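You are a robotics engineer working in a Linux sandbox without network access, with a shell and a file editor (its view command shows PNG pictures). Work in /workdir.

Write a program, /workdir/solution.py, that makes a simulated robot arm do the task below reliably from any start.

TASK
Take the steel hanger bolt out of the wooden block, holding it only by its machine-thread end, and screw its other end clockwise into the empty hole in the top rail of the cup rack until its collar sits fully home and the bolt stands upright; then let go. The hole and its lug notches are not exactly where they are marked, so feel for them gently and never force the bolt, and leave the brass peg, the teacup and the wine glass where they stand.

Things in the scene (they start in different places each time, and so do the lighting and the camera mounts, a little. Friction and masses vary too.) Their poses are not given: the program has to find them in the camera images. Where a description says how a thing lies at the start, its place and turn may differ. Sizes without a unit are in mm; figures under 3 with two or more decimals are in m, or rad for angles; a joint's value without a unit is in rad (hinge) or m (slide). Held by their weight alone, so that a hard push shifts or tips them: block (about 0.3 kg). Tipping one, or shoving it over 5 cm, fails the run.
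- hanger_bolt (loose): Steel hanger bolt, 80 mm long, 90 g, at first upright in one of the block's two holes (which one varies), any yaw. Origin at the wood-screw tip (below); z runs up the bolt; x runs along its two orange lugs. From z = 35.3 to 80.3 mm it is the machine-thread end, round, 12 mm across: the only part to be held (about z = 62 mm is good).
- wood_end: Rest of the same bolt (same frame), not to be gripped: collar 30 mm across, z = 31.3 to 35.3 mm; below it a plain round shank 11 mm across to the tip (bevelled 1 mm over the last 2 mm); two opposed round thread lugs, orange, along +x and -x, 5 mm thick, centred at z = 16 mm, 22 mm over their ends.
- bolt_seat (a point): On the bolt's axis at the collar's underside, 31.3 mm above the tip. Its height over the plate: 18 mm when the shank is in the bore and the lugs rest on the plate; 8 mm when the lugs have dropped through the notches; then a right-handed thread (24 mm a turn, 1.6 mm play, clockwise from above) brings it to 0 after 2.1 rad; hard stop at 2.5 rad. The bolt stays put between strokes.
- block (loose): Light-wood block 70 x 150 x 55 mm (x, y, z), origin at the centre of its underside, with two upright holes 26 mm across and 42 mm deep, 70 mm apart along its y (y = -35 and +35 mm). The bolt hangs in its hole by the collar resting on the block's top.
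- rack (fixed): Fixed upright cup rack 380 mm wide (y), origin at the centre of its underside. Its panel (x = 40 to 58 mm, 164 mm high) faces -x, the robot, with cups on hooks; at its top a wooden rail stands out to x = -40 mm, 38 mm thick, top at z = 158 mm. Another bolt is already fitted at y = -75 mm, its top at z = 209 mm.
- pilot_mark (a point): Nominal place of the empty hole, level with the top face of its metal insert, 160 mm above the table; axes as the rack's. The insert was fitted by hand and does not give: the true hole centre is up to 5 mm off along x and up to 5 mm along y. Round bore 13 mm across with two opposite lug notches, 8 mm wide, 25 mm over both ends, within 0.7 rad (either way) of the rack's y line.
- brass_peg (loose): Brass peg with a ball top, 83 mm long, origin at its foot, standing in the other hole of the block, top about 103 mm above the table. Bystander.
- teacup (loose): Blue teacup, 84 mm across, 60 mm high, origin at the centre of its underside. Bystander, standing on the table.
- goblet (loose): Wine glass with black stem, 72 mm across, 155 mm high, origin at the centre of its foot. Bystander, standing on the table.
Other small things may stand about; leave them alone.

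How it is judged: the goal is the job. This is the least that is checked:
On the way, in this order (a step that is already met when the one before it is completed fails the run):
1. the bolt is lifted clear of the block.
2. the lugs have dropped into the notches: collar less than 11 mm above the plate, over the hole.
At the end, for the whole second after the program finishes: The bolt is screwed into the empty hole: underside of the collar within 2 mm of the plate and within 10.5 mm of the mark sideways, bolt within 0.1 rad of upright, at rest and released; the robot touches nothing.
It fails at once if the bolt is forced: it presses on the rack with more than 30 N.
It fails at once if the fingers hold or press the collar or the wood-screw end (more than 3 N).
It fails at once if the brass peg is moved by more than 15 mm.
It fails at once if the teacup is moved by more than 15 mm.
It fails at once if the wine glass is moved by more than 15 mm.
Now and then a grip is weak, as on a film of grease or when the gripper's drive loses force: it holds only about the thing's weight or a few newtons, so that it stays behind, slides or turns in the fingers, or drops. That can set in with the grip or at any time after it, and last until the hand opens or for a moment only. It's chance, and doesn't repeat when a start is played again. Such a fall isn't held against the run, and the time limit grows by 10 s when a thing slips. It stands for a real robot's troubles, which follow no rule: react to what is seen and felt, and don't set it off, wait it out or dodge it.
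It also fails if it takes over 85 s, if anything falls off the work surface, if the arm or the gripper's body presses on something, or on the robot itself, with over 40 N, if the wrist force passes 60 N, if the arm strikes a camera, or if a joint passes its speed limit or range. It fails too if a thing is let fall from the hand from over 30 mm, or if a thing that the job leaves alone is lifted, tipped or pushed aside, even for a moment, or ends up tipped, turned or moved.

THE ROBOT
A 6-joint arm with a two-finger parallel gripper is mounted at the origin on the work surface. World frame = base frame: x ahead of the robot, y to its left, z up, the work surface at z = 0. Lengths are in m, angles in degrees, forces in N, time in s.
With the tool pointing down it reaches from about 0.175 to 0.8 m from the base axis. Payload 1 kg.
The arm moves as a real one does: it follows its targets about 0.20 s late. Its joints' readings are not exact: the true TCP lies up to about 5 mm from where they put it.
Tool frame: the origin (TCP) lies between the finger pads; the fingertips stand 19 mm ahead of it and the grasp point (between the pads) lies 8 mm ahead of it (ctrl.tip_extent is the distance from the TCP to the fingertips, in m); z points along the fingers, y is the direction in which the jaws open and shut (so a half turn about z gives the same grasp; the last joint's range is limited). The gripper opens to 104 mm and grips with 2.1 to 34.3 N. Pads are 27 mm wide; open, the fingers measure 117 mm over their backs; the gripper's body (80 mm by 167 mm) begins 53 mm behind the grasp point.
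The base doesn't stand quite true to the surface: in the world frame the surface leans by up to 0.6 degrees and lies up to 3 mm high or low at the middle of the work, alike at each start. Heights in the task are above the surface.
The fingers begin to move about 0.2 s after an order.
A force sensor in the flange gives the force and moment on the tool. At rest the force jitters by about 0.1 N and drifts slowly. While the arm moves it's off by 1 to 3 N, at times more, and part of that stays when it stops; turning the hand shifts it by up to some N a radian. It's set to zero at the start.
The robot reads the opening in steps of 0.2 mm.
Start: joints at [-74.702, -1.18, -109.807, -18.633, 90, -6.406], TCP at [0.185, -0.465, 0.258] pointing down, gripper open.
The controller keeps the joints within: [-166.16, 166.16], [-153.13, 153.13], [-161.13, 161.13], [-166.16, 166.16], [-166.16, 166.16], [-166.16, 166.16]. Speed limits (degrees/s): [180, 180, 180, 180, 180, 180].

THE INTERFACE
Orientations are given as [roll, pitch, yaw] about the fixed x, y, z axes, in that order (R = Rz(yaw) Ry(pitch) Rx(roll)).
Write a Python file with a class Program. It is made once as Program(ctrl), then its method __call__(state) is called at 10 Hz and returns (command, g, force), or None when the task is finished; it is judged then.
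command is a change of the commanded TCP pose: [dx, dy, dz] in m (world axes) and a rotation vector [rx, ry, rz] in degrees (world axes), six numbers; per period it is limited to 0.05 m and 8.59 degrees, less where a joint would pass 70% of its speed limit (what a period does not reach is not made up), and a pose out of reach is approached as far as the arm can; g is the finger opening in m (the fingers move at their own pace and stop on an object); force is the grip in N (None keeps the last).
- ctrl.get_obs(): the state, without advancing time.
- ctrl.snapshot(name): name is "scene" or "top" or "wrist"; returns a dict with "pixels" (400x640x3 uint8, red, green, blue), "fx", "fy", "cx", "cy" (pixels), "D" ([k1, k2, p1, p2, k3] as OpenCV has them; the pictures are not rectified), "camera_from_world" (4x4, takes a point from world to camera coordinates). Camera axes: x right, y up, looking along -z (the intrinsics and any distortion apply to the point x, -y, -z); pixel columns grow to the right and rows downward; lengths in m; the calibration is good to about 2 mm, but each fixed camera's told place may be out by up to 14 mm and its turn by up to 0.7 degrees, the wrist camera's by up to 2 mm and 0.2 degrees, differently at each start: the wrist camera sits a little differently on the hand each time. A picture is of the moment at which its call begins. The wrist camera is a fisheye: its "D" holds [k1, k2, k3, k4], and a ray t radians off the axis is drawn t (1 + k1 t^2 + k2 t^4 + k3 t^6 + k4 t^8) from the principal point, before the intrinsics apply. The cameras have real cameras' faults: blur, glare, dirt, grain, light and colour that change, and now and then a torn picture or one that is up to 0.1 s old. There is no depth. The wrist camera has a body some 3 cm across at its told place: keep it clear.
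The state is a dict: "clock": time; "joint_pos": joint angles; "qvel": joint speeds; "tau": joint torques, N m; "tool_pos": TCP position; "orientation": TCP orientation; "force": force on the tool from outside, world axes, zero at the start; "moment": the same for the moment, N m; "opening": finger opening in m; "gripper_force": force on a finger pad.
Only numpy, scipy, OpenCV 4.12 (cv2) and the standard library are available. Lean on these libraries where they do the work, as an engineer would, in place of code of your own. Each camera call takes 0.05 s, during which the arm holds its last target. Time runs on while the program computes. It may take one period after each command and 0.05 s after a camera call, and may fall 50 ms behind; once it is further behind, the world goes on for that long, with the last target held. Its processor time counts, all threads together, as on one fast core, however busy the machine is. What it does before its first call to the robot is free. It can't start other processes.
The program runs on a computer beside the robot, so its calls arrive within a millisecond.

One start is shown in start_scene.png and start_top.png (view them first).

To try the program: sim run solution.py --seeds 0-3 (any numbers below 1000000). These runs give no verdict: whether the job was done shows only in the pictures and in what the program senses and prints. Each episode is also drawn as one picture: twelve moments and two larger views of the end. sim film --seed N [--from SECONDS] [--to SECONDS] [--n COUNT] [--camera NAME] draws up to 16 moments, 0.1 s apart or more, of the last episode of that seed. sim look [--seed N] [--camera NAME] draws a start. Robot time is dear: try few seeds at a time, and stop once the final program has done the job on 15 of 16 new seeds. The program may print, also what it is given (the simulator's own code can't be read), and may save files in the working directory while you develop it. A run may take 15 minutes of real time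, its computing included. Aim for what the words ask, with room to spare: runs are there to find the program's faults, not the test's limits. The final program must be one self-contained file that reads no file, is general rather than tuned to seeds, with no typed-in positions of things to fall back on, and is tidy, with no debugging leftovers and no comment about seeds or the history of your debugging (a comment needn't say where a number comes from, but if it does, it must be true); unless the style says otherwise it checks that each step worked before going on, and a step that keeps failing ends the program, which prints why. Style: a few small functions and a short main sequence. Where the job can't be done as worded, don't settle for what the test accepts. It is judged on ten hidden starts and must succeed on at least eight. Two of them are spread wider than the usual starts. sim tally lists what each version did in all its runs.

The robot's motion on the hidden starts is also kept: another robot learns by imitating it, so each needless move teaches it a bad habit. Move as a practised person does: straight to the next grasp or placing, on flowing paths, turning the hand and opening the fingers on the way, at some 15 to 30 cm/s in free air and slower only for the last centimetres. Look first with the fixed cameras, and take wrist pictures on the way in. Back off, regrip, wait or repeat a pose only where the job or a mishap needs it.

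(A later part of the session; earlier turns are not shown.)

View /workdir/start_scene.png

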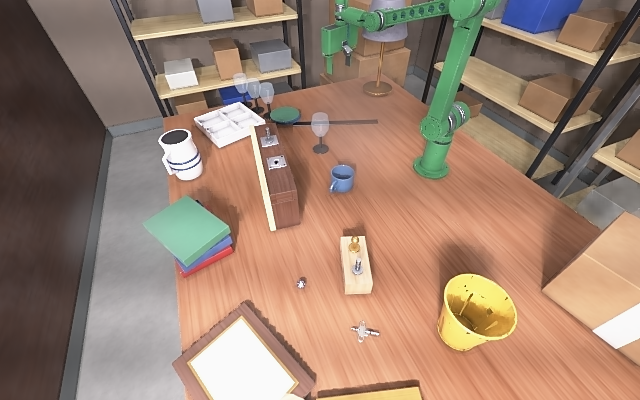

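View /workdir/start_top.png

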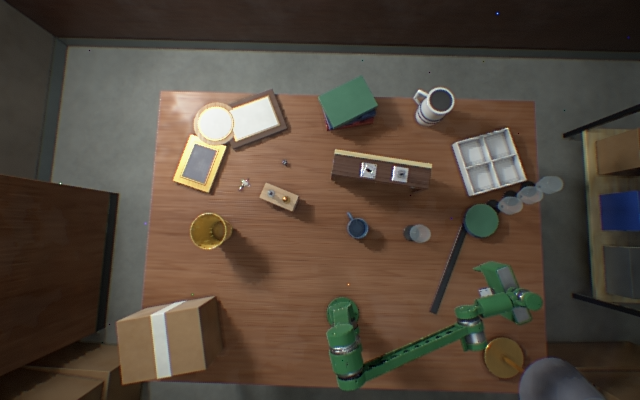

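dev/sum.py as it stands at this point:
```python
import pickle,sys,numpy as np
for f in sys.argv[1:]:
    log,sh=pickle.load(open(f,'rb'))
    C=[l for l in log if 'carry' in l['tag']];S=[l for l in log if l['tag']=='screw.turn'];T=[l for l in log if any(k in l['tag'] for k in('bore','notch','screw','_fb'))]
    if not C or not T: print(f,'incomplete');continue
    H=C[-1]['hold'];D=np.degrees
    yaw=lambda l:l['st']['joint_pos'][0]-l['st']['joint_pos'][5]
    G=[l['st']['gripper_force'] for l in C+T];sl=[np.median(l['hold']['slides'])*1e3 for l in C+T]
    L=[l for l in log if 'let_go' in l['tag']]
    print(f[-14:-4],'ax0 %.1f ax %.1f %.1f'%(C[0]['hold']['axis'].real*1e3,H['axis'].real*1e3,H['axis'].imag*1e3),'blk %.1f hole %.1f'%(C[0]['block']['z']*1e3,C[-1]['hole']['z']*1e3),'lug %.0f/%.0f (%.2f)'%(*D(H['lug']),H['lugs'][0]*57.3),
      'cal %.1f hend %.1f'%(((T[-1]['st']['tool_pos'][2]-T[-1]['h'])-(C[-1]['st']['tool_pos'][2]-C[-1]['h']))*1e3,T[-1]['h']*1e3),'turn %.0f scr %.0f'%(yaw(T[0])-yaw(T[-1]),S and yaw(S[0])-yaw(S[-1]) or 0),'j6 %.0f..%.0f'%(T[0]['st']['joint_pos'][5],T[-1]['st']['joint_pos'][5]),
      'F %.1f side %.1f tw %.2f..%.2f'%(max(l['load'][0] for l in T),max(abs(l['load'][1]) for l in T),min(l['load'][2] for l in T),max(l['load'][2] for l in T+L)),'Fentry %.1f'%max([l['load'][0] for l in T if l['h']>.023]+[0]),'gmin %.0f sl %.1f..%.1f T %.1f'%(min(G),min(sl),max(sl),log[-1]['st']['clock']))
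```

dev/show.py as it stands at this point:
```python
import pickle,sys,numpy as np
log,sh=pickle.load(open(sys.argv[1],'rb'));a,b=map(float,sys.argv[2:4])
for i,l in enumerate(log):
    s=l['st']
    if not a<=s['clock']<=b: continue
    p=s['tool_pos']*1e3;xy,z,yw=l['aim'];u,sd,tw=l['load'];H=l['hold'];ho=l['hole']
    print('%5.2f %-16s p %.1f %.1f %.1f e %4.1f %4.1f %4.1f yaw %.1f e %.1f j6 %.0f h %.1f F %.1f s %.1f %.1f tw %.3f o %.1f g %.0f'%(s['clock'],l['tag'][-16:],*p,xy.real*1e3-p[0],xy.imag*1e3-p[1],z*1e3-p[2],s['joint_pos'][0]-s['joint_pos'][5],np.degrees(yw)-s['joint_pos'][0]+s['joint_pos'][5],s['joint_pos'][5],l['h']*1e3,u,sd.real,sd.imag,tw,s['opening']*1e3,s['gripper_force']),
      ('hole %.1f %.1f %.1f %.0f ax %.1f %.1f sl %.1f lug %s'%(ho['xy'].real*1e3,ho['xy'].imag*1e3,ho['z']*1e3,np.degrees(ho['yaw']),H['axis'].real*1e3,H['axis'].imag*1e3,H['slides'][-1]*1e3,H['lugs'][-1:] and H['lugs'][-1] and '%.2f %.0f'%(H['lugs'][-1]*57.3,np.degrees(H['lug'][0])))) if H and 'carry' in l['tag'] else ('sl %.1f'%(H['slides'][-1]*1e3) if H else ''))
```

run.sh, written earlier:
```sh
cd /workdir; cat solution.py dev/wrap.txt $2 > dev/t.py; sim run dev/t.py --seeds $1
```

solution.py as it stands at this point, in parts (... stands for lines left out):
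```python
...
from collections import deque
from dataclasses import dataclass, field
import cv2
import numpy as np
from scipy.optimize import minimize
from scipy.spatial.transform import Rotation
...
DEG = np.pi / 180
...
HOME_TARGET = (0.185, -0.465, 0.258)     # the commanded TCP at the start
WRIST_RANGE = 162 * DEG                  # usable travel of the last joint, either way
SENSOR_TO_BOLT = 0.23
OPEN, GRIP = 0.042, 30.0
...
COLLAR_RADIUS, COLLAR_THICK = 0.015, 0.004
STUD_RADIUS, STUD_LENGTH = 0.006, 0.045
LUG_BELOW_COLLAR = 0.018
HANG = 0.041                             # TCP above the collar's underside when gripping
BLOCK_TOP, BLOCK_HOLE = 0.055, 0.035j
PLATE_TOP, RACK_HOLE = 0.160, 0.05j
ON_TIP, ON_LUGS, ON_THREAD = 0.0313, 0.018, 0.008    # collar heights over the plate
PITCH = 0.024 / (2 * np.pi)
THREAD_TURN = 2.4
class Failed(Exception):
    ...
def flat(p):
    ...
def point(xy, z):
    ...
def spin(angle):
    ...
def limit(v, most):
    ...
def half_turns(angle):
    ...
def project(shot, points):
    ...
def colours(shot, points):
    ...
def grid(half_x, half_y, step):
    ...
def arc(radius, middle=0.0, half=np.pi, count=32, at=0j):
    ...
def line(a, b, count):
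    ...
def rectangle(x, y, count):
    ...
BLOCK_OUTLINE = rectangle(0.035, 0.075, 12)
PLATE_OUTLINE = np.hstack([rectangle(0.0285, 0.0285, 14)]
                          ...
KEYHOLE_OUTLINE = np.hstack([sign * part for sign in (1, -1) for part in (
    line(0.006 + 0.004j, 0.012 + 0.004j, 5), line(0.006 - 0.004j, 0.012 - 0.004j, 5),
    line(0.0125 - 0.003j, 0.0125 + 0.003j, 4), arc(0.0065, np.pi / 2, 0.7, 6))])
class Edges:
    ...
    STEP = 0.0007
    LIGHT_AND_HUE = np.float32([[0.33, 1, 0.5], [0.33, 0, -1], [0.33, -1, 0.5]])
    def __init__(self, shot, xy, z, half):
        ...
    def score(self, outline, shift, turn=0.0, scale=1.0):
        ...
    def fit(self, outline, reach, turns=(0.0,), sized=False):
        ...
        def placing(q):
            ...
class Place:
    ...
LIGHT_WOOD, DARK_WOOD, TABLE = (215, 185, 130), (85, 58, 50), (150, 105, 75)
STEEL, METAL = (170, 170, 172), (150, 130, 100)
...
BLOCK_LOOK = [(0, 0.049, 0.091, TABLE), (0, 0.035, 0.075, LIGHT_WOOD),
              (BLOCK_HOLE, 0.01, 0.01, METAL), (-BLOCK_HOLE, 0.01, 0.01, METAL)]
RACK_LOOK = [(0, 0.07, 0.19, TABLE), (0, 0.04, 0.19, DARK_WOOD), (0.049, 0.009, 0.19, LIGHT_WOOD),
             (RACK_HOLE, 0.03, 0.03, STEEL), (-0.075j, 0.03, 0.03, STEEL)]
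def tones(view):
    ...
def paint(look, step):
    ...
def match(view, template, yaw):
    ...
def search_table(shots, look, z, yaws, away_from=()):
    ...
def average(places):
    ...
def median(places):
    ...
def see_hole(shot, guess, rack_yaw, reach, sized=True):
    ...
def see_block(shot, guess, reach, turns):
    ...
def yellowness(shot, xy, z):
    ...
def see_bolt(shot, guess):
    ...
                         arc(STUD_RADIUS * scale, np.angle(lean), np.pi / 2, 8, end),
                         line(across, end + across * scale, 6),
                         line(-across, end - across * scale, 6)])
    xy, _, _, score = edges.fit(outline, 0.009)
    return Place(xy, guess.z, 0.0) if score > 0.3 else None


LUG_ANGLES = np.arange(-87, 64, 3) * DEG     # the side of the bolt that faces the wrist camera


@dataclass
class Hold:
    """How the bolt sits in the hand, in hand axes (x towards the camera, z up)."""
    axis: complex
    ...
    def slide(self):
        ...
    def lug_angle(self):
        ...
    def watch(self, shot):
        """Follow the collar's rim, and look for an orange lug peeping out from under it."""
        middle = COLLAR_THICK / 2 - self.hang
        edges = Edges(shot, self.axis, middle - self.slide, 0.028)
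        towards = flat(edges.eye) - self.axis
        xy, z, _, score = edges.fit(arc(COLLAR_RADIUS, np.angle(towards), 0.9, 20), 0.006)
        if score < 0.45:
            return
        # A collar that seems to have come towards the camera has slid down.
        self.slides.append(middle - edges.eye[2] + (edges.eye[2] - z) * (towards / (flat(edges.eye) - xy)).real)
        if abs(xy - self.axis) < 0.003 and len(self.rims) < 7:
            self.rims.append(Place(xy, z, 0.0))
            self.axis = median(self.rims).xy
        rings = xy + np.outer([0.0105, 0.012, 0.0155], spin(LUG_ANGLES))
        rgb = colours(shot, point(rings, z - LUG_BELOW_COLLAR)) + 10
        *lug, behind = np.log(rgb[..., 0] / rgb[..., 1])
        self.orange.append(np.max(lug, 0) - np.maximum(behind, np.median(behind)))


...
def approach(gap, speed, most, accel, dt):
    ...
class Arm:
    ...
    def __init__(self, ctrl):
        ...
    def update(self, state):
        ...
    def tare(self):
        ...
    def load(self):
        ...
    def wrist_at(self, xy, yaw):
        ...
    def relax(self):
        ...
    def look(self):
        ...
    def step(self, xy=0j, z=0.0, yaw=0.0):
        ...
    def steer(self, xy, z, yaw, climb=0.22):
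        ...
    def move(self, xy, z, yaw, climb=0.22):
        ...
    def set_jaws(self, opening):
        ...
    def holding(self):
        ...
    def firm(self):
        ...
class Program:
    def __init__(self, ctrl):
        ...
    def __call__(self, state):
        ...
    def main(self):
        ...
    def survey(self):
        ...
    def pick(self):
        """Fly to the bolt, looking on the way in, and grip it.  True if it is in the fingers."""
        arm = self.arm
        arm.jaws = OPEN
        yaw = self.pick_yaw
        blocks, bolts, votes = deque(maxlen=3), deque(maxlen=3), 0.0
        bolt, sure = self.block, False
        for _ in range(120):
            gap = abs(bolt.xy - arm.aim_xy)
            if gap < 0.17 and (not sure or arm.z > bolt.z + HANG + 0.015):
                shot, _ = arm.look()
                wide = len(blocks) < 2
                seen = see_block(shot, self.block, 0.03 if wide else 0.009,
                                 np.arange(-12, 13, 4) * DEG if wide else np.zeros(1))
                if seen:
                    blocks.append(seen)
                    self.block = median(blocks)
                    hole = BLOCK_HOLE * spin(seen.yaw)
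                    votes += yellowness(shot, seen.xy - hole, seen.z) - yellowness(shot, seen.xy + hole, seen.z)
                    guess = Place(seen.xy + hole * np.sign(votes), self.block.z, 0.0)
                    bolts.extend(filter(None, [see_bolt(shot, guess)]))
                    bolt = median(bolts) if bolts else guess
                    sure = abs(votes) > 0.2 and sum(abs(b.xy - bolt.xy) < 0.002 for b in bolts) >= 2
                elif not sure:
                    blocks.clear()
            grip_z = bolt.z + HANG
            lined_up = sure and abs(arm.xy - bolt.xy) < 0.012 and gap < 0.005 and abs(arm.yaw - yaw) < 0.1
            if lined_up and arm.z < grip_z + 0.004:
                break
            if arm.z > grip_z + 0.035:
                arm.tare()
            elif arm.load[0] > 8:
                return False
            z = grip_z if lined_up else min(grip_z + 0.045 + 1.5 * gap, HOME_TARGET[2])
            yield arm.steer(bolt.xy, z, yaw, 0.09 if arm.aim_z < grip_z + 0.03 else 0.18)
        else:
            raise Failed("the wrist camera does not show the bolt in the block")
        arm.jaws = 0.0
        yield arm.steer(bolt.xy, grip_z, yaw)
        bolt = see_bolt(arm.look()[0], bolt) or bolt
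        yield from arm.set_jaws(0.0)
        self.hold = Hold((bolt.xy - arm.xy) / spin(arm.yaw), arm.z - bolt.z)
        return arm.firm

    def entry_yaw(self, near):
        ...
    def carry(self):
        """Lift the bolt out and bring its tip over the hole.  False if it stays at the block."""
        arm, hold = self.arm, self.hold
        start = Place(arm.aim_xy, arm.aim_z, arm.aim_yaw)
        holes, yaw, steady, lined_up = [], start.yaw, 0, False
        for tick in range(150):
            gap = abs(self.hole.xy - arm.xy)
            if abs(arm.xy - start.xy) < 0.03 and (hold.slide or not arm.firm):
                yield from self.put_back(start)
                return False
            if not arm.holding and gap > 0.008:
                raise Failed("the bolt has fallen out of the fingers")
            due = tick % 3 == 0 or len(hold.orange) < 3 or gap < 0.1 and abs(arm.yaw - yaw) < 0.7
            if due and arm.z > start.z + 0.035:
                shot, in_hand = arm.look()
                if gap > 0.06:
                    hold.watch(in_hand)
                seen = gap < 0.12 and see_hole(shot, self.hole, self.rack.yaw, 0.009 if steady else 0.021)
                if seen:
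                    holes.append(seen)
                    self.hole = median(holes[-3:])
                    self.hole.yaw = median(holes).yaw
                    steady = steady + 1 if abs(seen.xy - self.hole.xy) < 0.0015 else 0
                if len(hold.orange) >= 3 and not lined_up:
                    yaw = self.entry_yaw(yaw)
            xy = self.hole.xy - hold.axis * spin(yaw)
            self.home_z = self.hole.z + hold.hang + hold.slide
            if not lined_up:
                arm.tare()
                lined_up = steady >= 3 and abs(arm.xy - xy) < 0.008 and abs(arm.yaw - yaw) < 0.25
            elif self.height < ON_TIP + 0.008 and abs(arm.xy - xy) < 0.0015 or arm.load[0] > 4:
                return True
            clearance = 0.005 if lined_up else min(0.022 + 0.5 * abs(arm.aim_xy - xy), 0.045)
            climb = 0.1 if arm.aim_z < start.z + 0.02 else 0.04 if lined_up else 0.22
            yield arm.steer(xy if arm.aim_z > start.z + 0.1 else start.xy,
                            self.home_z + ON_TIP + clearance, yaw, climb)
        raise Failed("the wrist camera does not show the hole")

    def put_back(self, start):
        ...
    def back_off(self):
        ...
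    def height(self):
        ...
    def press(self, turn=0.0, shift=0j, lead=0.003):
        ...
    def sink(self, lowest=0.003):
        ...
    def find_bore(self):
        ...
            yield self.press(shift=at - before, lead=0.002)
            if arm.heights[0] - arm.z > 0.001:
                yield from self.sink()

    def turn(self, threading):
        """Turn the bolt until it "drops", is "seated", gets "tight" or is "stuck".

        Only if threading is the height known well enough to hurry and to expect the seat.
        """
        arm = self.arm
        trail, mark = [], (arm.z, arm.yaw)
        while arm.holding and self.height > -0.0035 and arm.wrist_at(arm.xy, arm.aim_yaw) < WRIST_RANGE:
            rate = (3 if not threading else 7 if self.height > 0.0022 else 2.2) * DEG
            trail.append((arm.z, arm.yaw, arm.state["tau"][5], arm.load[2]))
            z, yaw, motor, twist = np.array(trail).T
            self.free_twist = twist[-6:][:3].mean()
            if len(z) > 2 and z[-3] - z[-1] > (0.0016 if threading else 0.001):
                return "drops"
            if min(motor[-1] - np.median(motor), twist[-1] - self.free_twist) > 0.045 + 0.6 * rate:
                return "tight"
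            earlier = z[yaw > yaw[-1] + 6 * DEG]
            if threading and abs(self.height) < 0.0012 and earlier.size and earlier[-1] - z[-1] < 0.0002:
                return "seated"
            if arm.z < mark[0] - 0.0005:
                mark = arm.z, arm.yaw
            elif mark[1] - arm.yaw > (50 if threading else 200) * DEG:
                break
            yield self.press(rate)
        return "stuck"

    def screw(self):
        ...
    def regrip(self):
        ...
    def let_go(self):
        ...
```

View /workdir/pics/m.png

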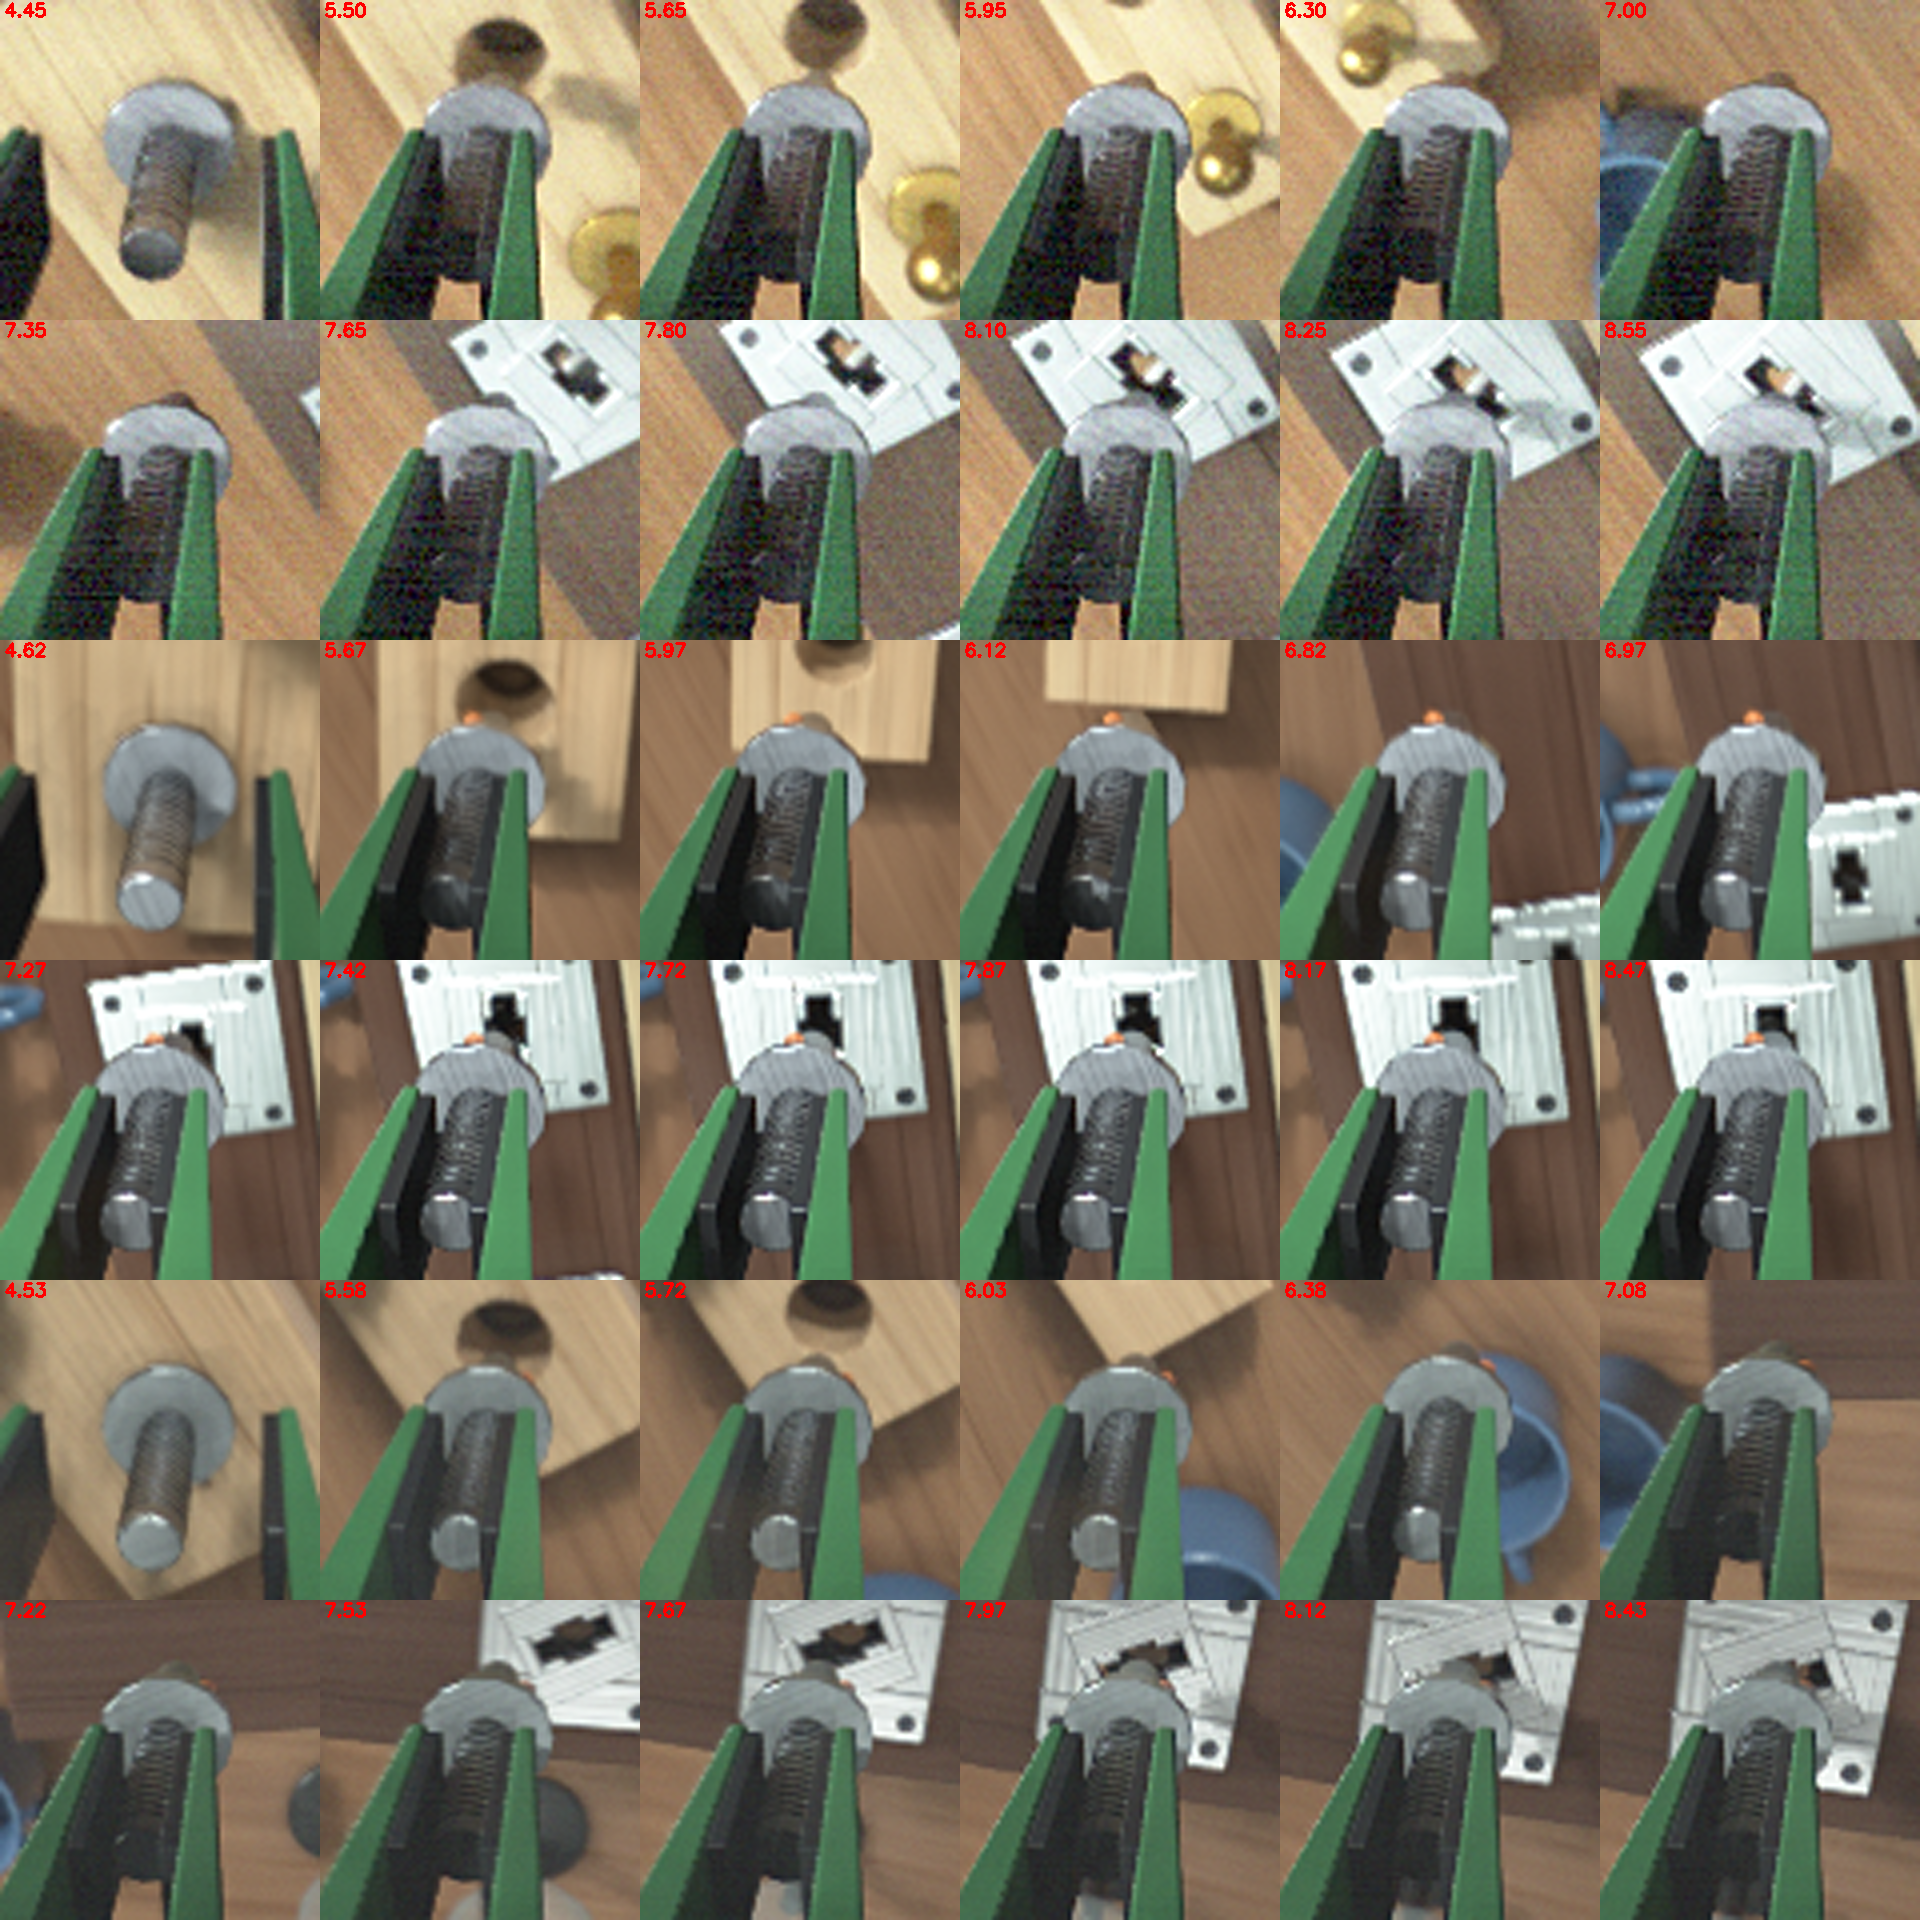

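```bash
cd /workdir; python3 - <<'E'
s=open('solution.py').read()
s=s.replace("arc(COLLAR_RADIUS, np.angle(towards), 0.9, 20), 0.006)","VISIBLE_RIM, 0.006)")
s=s.replace("LUG_ANGLES = np","VISIBLE_RIM = arc(COLLAR_RADIUS, -28 * DEG, 70 * DEG, 28)\nLUG_ANGLES = np")
s=s.replace("if abs(xy - self.axis) < 0.003 and len(self.rims) < 7:","if (xy - self.axis).real < 0.001 and len(self.rims) < 7:")
s=s.replace("Hold((bolt.xy - arm.xy) / spin(arm.yaw), arm.z - bolt.z)","Hold(((bolt.xy - arm.xy) / spin(arm.yaw)).real + 0j, arm.z - bolt.z)")
s=s.replace("holes, yaw, steady, lined_up = [], start.yaw, 0, False","holes, yaw, steady, lined_up, trim = [], start.yaw, 0, False, 0j")
s=s.replace('''            clearance = 0.005 if''','''            if lined_up and abs(arm.xy - xy) < 0.003:
                trim = limit(trim + 0.15 * (xy - arm.xy), 0.002)       # against the joints' friction
            clearance = 0.005 if''').replace("arm.steer(xy if arm.aim_z > start.z + 0.1","arm.steer(xy + trim if arm.aim_z > start.z + 0.1")
s=s.replace("abs(arm.xy - xy) < 0.0015 or","abs(arm.xy - xy) < 0.001 or")
s=s.replace("if threading and abs(self.height) < 0.0012 and earlier.size and earlier[-1] - z[-1] < 0.0002:","if abs(z[0] - z[-1] - ON_THREAD) < 0.0012 and earlier.size and earlier[-1] - z[-1] < 0.0002:")
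s=s.replace("Only if threading is the height known well enough to hurry and to expect the seat.","Only if threading is the height known well enough to hurry.")
open('solution.py','w').write(s)
E
cat > dev/wig.txt <<'E'
def _fb(s):
    a=s.arm;x0=s.hole.xy-s.hold.axis*spin(a.aim_yaw);real=s.sink
    def sink(lowest=0):
        for tick in range(60):
            if s.height<.0245 or tick>3 and a.heights[-3]-a.z<.0005: return
            yield s.press(lead=.0033)
    s.sink=sink;r0=a.xy
    yield from _P.find_bore(s)
    yield a.step(0j,a.z-.001-a.aim_z);P=[];x1=a.xy
    for d in(1j,-1j,1,-1):
        for i in range(8): yield a.step(limit(x1+.004*d*spin(a.aim_yaw)-a.aim_xy,.004))
        P.append(((a.xy-x0)/spin(a.aim_yaw)*1e3,a.load[1]/spin(a.aim_yaw)))
    for i in range(4): yield a.step(limit(x1-a.aim_xy,.003))
    print('WIG centre %.1f %.1f span %.1f %.1f yaw %.0f'%((P[2][0]+P[3][0]).real/2,(P[0][0]+P[1][0]).imag/2,(P[2][0]-P[3][0]).real,(P[0][0]-P[1][0]).imag,a.yaw/DEG),np.round([p[1] for p in P],1),'servo',np.round((r0-x0)/spin(a.yaw)*1e3,1))
    del s.sink
    yield from s.sink()
Program.find_bore=_fb
E
mkdir -p data/b2; mv data/r* data/b2; sh dev/run.sh 6,8,9,12,13,14,15,16 dev/wig.txt | grep -v -e drawn -e peaks -e printed; python3 dev/sum.py data/r*
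```

```text
seed 6: ran (20.4 s, 0.4 s of it while the program computed)
    WIG centre 0.2 0.1 span 4.1 5.1 yaw 57 [ 2. -5.1j -0.8+3.8j -2.5+1.9j  1.2-0.3j] servo (0.2+0.1j)
    The bolt is home.
    /workdir/data/r8755185704.pkl PICK@0.0 set_jaws@4.8 CARRY@5.2 sink@8.8 _FB@10.0 sink@13.7 turn@15.0 LET_GO@17.6 set_jaws@17.7 move@18.2 @19.1
seed 8: ran (20.62 s, 0.17 s of it while the program computed)
    WIG centre 0.7 0.9 span 4.4 5.4 yaw 92 [-0.9-5.7j -1.4+5.7j -4.8+2.1j -0.1+0.1j] servo (0.9+0.2j)
    The bolt is home.
    /workdir/data/r8766495662.pkl PICK@0.0 set_jaws@4.7 CARRY@5.1 sink@8.4 _FB@9.4 sink@13.1 turn@14.2 sink@14.4 turn@15.2 LET_GO@17.8 set_jaws@17.9 move@18.4 @19.3
seed 9: ran (19.93 s, 0.33 s of it while the program computed)
    WIG centre -0.3 0.4 span 5.2 4.2 yaw 18 [ 1. -2.4j -0.1+2.j  -2.2+1.4j  2.5+0.2j] servo (0.2+0.2j)
    The bolt is home.
    /workdir/data/r8759339211.pkl PICK@0.0 set_jaws@4.5 CARRY@5.0 sink@8.6 _FB@9.6 sink@13.3 turn@14.6 LET_GO@17.1 set_jaws@17.2 move@17.7 @18.6
seed 12: ran (20.37 s, 0.28 s of it while the program computed)
    WIG centre -0.2 0.2 span 5.0 4.4 yaw 52 [ 0.9-3.6j -1.1+2.1j -3.3+2.4j  1.4-0.5j] servo (0.3+0.7j)
    The bolt is home.
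    /workdir/data/r8747570597.pkl PICK@0.0 set_jaws@4.8 CARRY@5.3 sink@8.2 _FB@9.4 sink@13.1 turn@13.9 sink@14.3 turn@15.1 LET_GO@17.6 set_jaws@17.7 move@18.2 @19.1
seed 13: ran (27.56 s, 0.61 s of it while the program computed)
    WIG centre -0.2 0.2 span 5.6 5.4 yaw 50 [ 2.5-4.j  -0.1+4.6j -1.8+2.2j  2.8-0.7j] servo 0.2j
    The bolt is home.
    /workdir/data/r8971395902.pkl PICK@0.0 set_jaws@5.3 CARRY@5.7 put_back@5.8 BACK_OFF@6.1 set_jaws@6.2 move@6.8 PICK@7.7 set_jaws@9.7 CARRY@10.2 sink@14.3 _FB@15.5 sink@19.2 turn@19.9 LET_GO@24.8 set_jaws@24.9 move@25.4 @26.3
seed 14: ran (22.08 s, 0.18 s of it while the program computed)
    WIG centre 0.1 0.2 span 4.2 5.7 yaw 78 [ 0.9-5.5j -0.4+4.3j -2.6+1.4j  0.8-0.1j] servo (0.1+0.1j)
    The bolt is home.
    /workdir/data/r8921350121.pkl PICK@0.0 set_jaws@5.0 CARRY@5.5 sink@8.9 _FB@10.1 sink@13.8 turn@14.5 sink@15.9 turn@16.6 LET_GO@19.3 set_jaws@19.4 move@19.9 @20.8
seed 15: ran (21.36 s, 0.11 s of it while the program computed)
    WIG centre 0.2 -0.1 span 6.5 3.6 yaw -18 [ 1.3-1.3j  1.2+2.1j -1.7+1.3j  4.7+0.8j] servo (-0.1-0j)
    The bolt is home.
    /workdir/data/r8913110460.pkl PICK@0.0 set_jaws@4.2 CARRY@4.6 sink@8.0 _FB@9.2 sink@12.9 turn@13.8 LET_GO@18.6 set_jaws@18.7 move@19.2 @20.1
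seed 16: ran (24.84 s, 0.14 s of it while the program computed)
    WIG centre 0.5 -0.5 span 2.9 4.9 yaw 72 [ 1. -3.4j  1.2+6.4j -0. +0.7j  2.8+0.4j] servo (0.7+0.6j)
    The bolt is home.
    /workdir/data/r8940007582.pkl PICK@0.0 set_jaws@4.6 CARRY@5.0 sink@9.2 find_bore@10.4 _FB@10.5 sink@14.2 turn@14.6 sink@16.3 turn@17.0 LET_GO@22.0 set_jaws@22.1 move@22.6 @23.5
8 run
8747570597 ax0 0.1 ax -1.2 1.0 blk 55.4 hole 157.6 lug 78/35 (0.02) cal -0.7 hend 0.4 turn 147 scr 147 j6 -49..98 F 8.8 side 4.2 tw -0.04..0.07 Fentry 1.9 gmin 30 sl -0.3..0.4 T 19.1
8755185704 ax0 1.7 ax -1.2 0.5 blk 56.7 hole 155.7 lug 78/35 (0.07) cal 1.9 hend 0.4 turn 137 scr 137 j6 -68..69 F 6.6 side 5.5 tw -0.04..0.27 Fentry 0.0 gmin 30 sl -0.2..0.4 T 19.1
8759339211 ax0 0.0 ax -1.6 0.4 blk 54.3 hole 153.0 lug -58/12 (0.16) cal 2.0 hend 0.4 turn 130 scr 130 j6 -41..89 F 8.1 side 3.1 tw -0.03..0.06 Fentry 1.0 gmin 30 sl -0.5..0.0 T 18.6
8766495662 ax0 0.4 ax -1.4 2.0 blk 54.4 hole 157.4 lug 14/12 (0.17) cal -1.6 hend 0.5 turn 143 scr 143 j6 -98..45 F 9.8 side 5.8 tw -0.13..0.02 Fentry 1.1 gmin 30 sl -0.3..0.4 T 19.3
8913110460 ax0 0.4 ax -1.2 2.3 blk 60.4 hole 155.3 lug -56/12 (0.23) cal 0.1 hend 5.7 turn 135 scr 136 j6 5..140 F 9.9 side 5.0 tw -0.07..0.05 Fentry 2.4 gmin 30 sl -0.5..0.0 T 20.1
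8921350121 ax0 -0.0 ax -1.3 0.5 blk 54.4 hole 155.6 lug 78/35 (0.03) cal -0.3 hend 0.4 turn 177 scr 177 j6 -84..92 F 8.9 side 5.6 tw -0.05..0.05 Fentry 1.5 gmin 30 sl -0.1..0.5 T 20.8
8940007582 ax0 0.9 ax -0.9 0.8 blk 62.5 hole 154.5 lug 78/35 (0.09) cal 0.0 hend 7.2 turn 192 scr 192 j6 -93..99 F 10.3 side 6.5 tw -0.14..0.06 Fentry 10.3 gmin 30 sl -0.6..0.0 T 23.5
8971395902 ax0 0.1 ax -1.2 0.0 blk 62.6 hole 154.3 lug 78/35 (0.01) cal 0.3 hend 9.3 turn 138 scr 138 j6 -62..75 F 8.3 side 5.5 tw -0.18..0.02 Fentry 1.5 gmin 6 sl -0.4..0.1 T 26.3
```

```bash
cd /workdir; python3 dev/show.py data/r8971395902.pkl 9.3 15.6 | cut -c1-200|awk 'NR%3==0'; python3 dev/show.py data/r8971395902.pkl 19 25 | cut -c1-200|awk 'NR%4==0'; cat > dev/a8.py <<'E'
import pickle,glob,sys;sys.path.insert(0,'.')
from solution import *
np.set_printoptions(precision=1,suppress=True,linewidth=220)
rows=[]
for f in sorted(glob.glob('data/r*')):
    log,sh=pickle.load(open(f,'rb'));R=[]
    C=[l for l in log if l['tag']=='carry'];B=Place(**C[0]['block']);print(f[-14:],'%.1f'%(B.z*1e3),'grasp',C[0]['st']['tool_pos']*1e3,'home',[l for l in log if l['tag']=='let_go'][0]['st']['tool_pos']*1e3)
    for i,n,w in sh:
        if n!='wrist' or i>=len(log) or 'pick' not in log[i]['tag']:continue
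        E=Edges(w,B.xy,.055,.1);xy,z,t,sc=E.fit(BLOCK_OUTLINE,.012,B.yaw+np.zeros(1),True);R.append('%.0f:%.1f(%.2f)'%(log[i]['st']['tool_pos'][2]*1e3,z*1e3,sc))
        if 0.12<log[i]['st']['tool_pos'][2]<.16: keep=w,xy,z,t
    print('  ',' '.join(R))
    w,xy,z,t=keep;im=w['pixels'][...,::-1].copy();im=cv2.resize(im,None,fx=2.5,fy=2.5,interpolation=cv2.INTER_CUBIC)
    for u in project(w,point(xy+BLOCK_OUTLINE[0]*spin(t),z)): cv2.circle(im,tuple(np.round(u*2.5+.75).astype(int)),1,(0,0,255),-1)
    rows.append(im[330:750,520:1000])
cv2.imwrite('pics/m.png',np.vstack([np.hstack(rows[:4]),np.hstack(rows[4:8])]))
E
python3 dev/a8.py
```

View /workdir/pics/m.png

```text
 9.61 pick             p 399.5 382.2 104.8 e  0.5 -0.3 -1.7 yaw 59.0 e -0.0 j6 -21 h -96.1 F 0.6 s -0.1 -0.1 tw 0.022 o 42.0 g 0 sl 0.0
 9.96 pick.set_jaws    p 399.8 382.5 102.9 e  0.2 -0.7  0.2 yaw 59.0 e -0.0 j6 -21 h -98.0 F 2.3 s -0.6 -0.2 tw 0.030 o 11.4 g 22 sl 0.0
10.26 carry            p 399.9 382.5 102.9 e  0.1 -0.6 17.4 yaw 59.0 e -0.0 j6 -21 h -97.9 F 0.0 s 0.0 0.0 tw 0.000 o 11.2 g 30 hole 677.6 -91.2 160.0 101 ax 0.2 0.0 sl 0.0 lug []
10.56 carry            p 399.1 381.8 119.8 e  1.0  0.1 49.8 yaw 59.0 e -0.0 j6 -21 h -81.1 F 0.0 s 0.0 0.0 tw 0.000 o 11.2 g 30 hole 677.6 -91.2 160.0 101 ax 0.2 0.0 sl 0.0 lug []
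10.91 carry            p 400.0 382.5 178.4 e  8.2 -14.6 74.1 yaw 59.0 e -0.0 j6 -21 h -22.4 F 0.0 s 0.0 0.0 tw 0.000 o 11.2 g 30 hole 677.6 -91.2 160.0 101 ax -1.0 0.1 sl -0.1 lug 0.02 78
11.36 carry            p 418.5 352.0 259.3 e 40.5 -70.2 17.8 yaw 58.6 e -0.4 j6 -24 h 58.5 F 0.0 s 0.0 0.0 tw 0.000 o 11.2 g 30 hole 677.6 -91.2 160.0 101 ax -1.1 -0.0 sl -0.4 lug 0.01 78
11.71 carry            p 466.3 270.5 275.1 e 40.6 -70.1  2.0 yaw 58.1 e 0.1 j6 -34 h 74.3 F 0.0 s 0.0 0.0 tw 0.000 o 11.2 g 30 hole 677.6 -91.2 160.0 101 ax -1.2 0.0 sl -0.1 lug 0.01 78
12.06 carry            p 513.4 189.2 277.4 e 41.5 -70.2 -0.3 yaw 58.2 e 0.0 j6 -44 h 76.6 F 0.0 s 0.0 0.0 tw 0.000 o 11.2 g 30 hole 677.6 -91.2 160.0 101 ax -1.1 0.1 sl 0.4 lug 0.01 78
12.41 carry            p 560.9 107.7 277.5 e 42.0 -70.1 -0.4 yaw 58.2 e 0.0 j6 -53 h 76.7 F 0.0 s 0.0 0.0 tw 0.000 o 11.2 g 30 hole 677.6 -91.2 160.0 101 ax -1.2 0.0 sl -0.1 lug 0.01 78
12.76 carry            p 608.5 26.0 277.7 e 41.3 -68.0 -0.6 yaw 58.2 e 0.0 j6 -61 h 76.9 F 0.0 s 0.0 0.0 tw 0.000 o 11.2 g 30 hole 677.6 -91.2 160.0 101 ax -1.2 0.0 sl 0.1 lug 0.01 78
13.11 carry            p 652.6 -49.5 277.6 e 21.7 -41.9 -19.0 yaw 57.9 e -7.3 j6 -67 h 79.9 F 0.0 s 0.0 0.0 tw 0.000 o 11.2 g 30 hole 674.1 -93.8 156.9 94 ax -1.2 0.0 sl 0.2 lug 0.01 78
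13.56 carry            p 673.7 -91.3 255.1 e  1.5 -3.2 -10.6 yaw 50.3 e -0.5 j6 -63 h 59.2 F 0.0 s 0.0 0.0 tw 0.000 o 11.6 g 8 hole 674.4 -95.4 155.1 93 ax -1.2 0.0 sl 0.2 lug 0.01 78
14.01 carry            p 675.5 -92.2 241.0 e -0.7 -3.7 -9.6 yaw 49.9 e -0.2 j6 -62 h 45.9 F 0.1 s -0.1 0.1 tw 0.010 o 11.0 g 30 hole 674.2 -95.7 154.3 93 ax -1.2 0.0 sl 0.2 lug 0.01 78
14.46 b.find_bore.sink p 675.0 -94.9 231.4 e -0.1 -1.1 -3.3 yaw 49.7 e -0.0 j6 -62 h 35.9 F 0.2 s -0.0 0.3 tw 0.005 o 11.0 g 30 sl 0.2
14.76 b.find_bore.sink p 675.0 -95.2 227.6 e -0.0 -0.9 -3.3 yaw 49.7 e -0.0 j6 -62 h 32.1 F 0.9 s 0.1 0.5 tw 0.008 o 11.0 g 30 sl 0.2
15.06 b.find_bore.sink p 674.9 -95.3 223.8 e  0.0 -0.7 -3.3 yaw 49.7 e -0.0 j6 -62 h 28.3 F 1.0 s 0.3 0.7 tw -0.017 o 11.0 g 30 sl 0.2
15.36 b.find_bore.sink p 675.0 -95.5 220.2 e -0.1 -0.6 -3.3 yaw 49.7 e -0.0 j6 -62 h 24.8 F 1.5 s 0.3 0.8 tw -0.010 o 11.0 g 30 sl 0.2
19.36 _fb.sink         p 674.3 -95.9 216.2 e  0.9  0.6 -3.3 yaw 49.7 e 0.0 j6 -62 h 20.7 F 0.9 s 0.8 1.2 tw -0.015 o 11.0 g 30 sl 0.2
19.76 _fb.sink         p 675.5 -95.3 212.5 e -0.4  0.2 -3.3 yaw 49.7 e 0.0 j6 -62 h 17.0 F 3.7 s -1.4 1.2 tw -0.010 o 11.0 g 30 sl 0.2
20.16 screw.turn       p 676.1 -95.1 212.3 e -1.6  0.2 -2.3 yaw 46.3 e -8.6 j6 -59 h 16.8 F 8.3 s -1.8 1.1 tw -0.017 o 11.0 g 30 sl 0.2
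20.56 screw.turn       p 676.2 -95.1 212.2 e -1.7  0.2 -2.7 yaw 34.8 e -9.1 j6 -47 h 16.8 F 6.9 s -0.6 0.8 tw 0.006 o 11.0 g 30 sl 0.2
20.96 screw.turn       p 675.9 -95.5 211.7 e -1.3  0.4 -2.9 yaw 22.5 e -8.8 j6 -35 h 16.2 F 6.4 s -0.2 -0.2 tw -0.060 o 11.0 g 30 sl 0.2
21.36 screw.turn       p 675.7 -95.9 211.0 e -1.1  0.5 -3.0 yaw 10.5 e -8.8 j6 -23 h 15.5 F 5.2 s 0.1 -0.7 tw -0.077 o 11.0 g 30 sl 0.2
21.76 screw.turn       p 675.7 -96.4 210.2 e -1.1  0.8 -3.0 yaw -1.5 e -8.8 j6 -11 h 14.7 F 6.1 s -0.1 -0.6 tw -0.081 o 11.0 g 30 sl 0.2
22.16 screw.turn       p 675.6 -96.9 209.4 e -1.0  1.0 -3.0 yaw -13.5 e -8.8 j6 1 h 13.9 F 5.1 s -0.1 -0.7 tw -0.129 o 11.0 g 30 sl 0.2
22.56 screw.turn       p 675.5 -97.3 208.6 e -1.0  1.2 -3.0 yaw -25.5 e -8.8 j6 13 h 13.1 F 5.3 s -0.2 -0.7 tw -0.144 o 11.0 g 30 sl 0.2
22.96 screw.turn       p 675.3 -97.7 207.8 e -1.0  1.4 -3.0 yaw -37.5 e -8.8 j6 25 h 12.3 F 5.1 s -0.4 -0.7 tw -0.105 o 11.0 g 30 sl 0.2
23.36 screw.turn       p 675.0 -98.1 207.0 e -1.0  1.6 -3.0 yaw -49.5 e -8.8 j6 37 h 11.5 F 5.6 s -0.6 -0.5 tw -0.141 o 11.0 g 30 sl 0.2
23.76 screw.turn       p 674.8 -98.4 206.2 e -1.0  1.8 -3.0 yaw -61.5 e -8.8 j6 49 h 10.7 F 5.1 s -0.6 -0.7 tw -0.175 o 11.0 g 30 sl 0.2
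24.16 screw.turn       p 674.4 -98.8 205.4 e -1.0  2.0 -3.0 yaw -73.5 e -8.7 j6 61 h 9.9 F 5.4 s -0.7 -0.7 tw -0.160 o 11.0 g 30 sl 0.2
24.56 screw.turn       p 674.1 -99.9 204.8 e -0.9  3.2 -2.9 yaw -85.3 e -8.9 j6 72 h 9.3 F 6.4 s -0.9 -0.3 tw -0.142 o 11.0 g 30 sl 0.2
24.96 let_go.set_jaws  p 673.9 -100.4 204.8 e  0.1 -0.0 -0.1 yaw -93.3 e 1.9 j6 80 h 9.3 F 6.0 s -0.4 -0.4 tw -0.158 o 11.0 g 30 sl 0.2
8747570597.pkl 55.4 grasp [410.8 329.4  96.2] home [534.4  79.5 198. ]
   257:57.9(0.82) 257:56.8(0.87) 257:61.8(0.95) 249:58.2(1.00) 229:55.9(1.00) 205:55.8(0.98) 179:55.0(0.94) 152:55.7(0.87) 127:55.5(0.83) 97:55.0(0.70)
8755185704.pkl 56.7 grasp [358.  290.1  99.2] home [634.2 -66.5 198.8]
   256:58.1(0.96) 256:57.3(1.01) 256:57.2(1.05) 257:57.1(1.02) 257:57.1(1.09) 250:57.5(1.03) 230:57.3(0.83) 207:58.6(0.75) 180:59.2(0.65) 153:56.0(0.58) 128:55.4(0.57) 100:55.2(0.42)
8759339211.pkl 54.3 grasp [466.5 184.2  95.5] home [ 581.8 -187.1  196.2]
   256:56.4(0.90) 256:54.9(1.06) 257:55.3(1.05) 257:55.0(1.06) 247:55.0(1.07) 226:55.8(1.02) 201:55.9(0.93) 174:54.5(0.87) 148:54.3(0.78) 124:53.9(0.75) 96:53.8(0.65)
8766495662.pkl 54.4 grasp [440.2 285.4  95.3] home [526.6  -4.4 197.1]
   257:57.4(0.96) 256:56.0(1.02) 257:55.7(1.04) 256:55.9(1.05) 246:55.3(1.06) 225:55.0(1.06) 200:54.6(1.04) 174:54.4(0.97) 148:54.4(0.93) 123:54.4(0.92) 96:54.1(0.77)
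8913110460.pkl 60.4 grasp [452.  192.4 101.3] home [623.2 -84.6 202. ]
   256:56.0(0.95) 256:55.8(0.98) 256:55.9(0.97) 257:55.7(0.98) 256:56.1(1.00) 246:56.1(0.97) 225:57.9(0.86) 200:60.0(0.76) 174:60.7(0.73) 148:60.6(0.73) 124:59.1(0.66) 103:59.8(0.49)
8921350121.pkl 54.4 grasp [520.1 350.4  95.2] home [611.2 -12.7 196.5]
   257:54.2(0.87) 257:53.7(0.95) 257:54.6(1.01) 257:54.2(1.04) 257:54.1(1.06) 246:54.5(1.02) 225:55.9(0.86) 201:54.4(0.71) 174:53.9(0.66) 148:54.4(0.60) 123:54.0(0.58) 96:53.9(0.46)
8940007582.pkl 62.5 grasp [484.4 302.  102.4] home [ 612.4 -174.6  202.1]
   257:55.2(0.97) 257:55.2(1.00) 257:55.5(1.02) 257:55.2(1.03) 257:55.3(1.03) 246:56.5(1.03) 225:58.0(0.92) 200:60.9(0.83) 174:62.1(0.76) 148:58.2(0.65) 124:55.8(0.60) 104:54.7(0.47)
8971395902.pkl 62.6 grasp [399.1 383.  103. ] home [ 674.  -100.4  204.7]
   257:56.7(0.92) 257:57.1(0.95) 257:55.9(1.00) 257:56.6(1.02) 257:58.0(1.03) 247:58.5(1.01) 225:59.2(0.88) 201:61.8(0.78) 175:62.4(0.74) 149:62.9(0.71) 125:62.8(0.63) 104:62.6(0.48) 162:62.8(0.70) 163:62.5(0.70) 175:60.1(0.72) 196:56.6(0.77) 210:55.3(0.83) 209:55.8(0.88) 194:56.6(0.80) 181:58.7(0.76) 173:60.2(0.73) 160:62.0(0.68) 139:63.0(0.67) 122:62.4(0.60) 104:56.4(0.41)
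```

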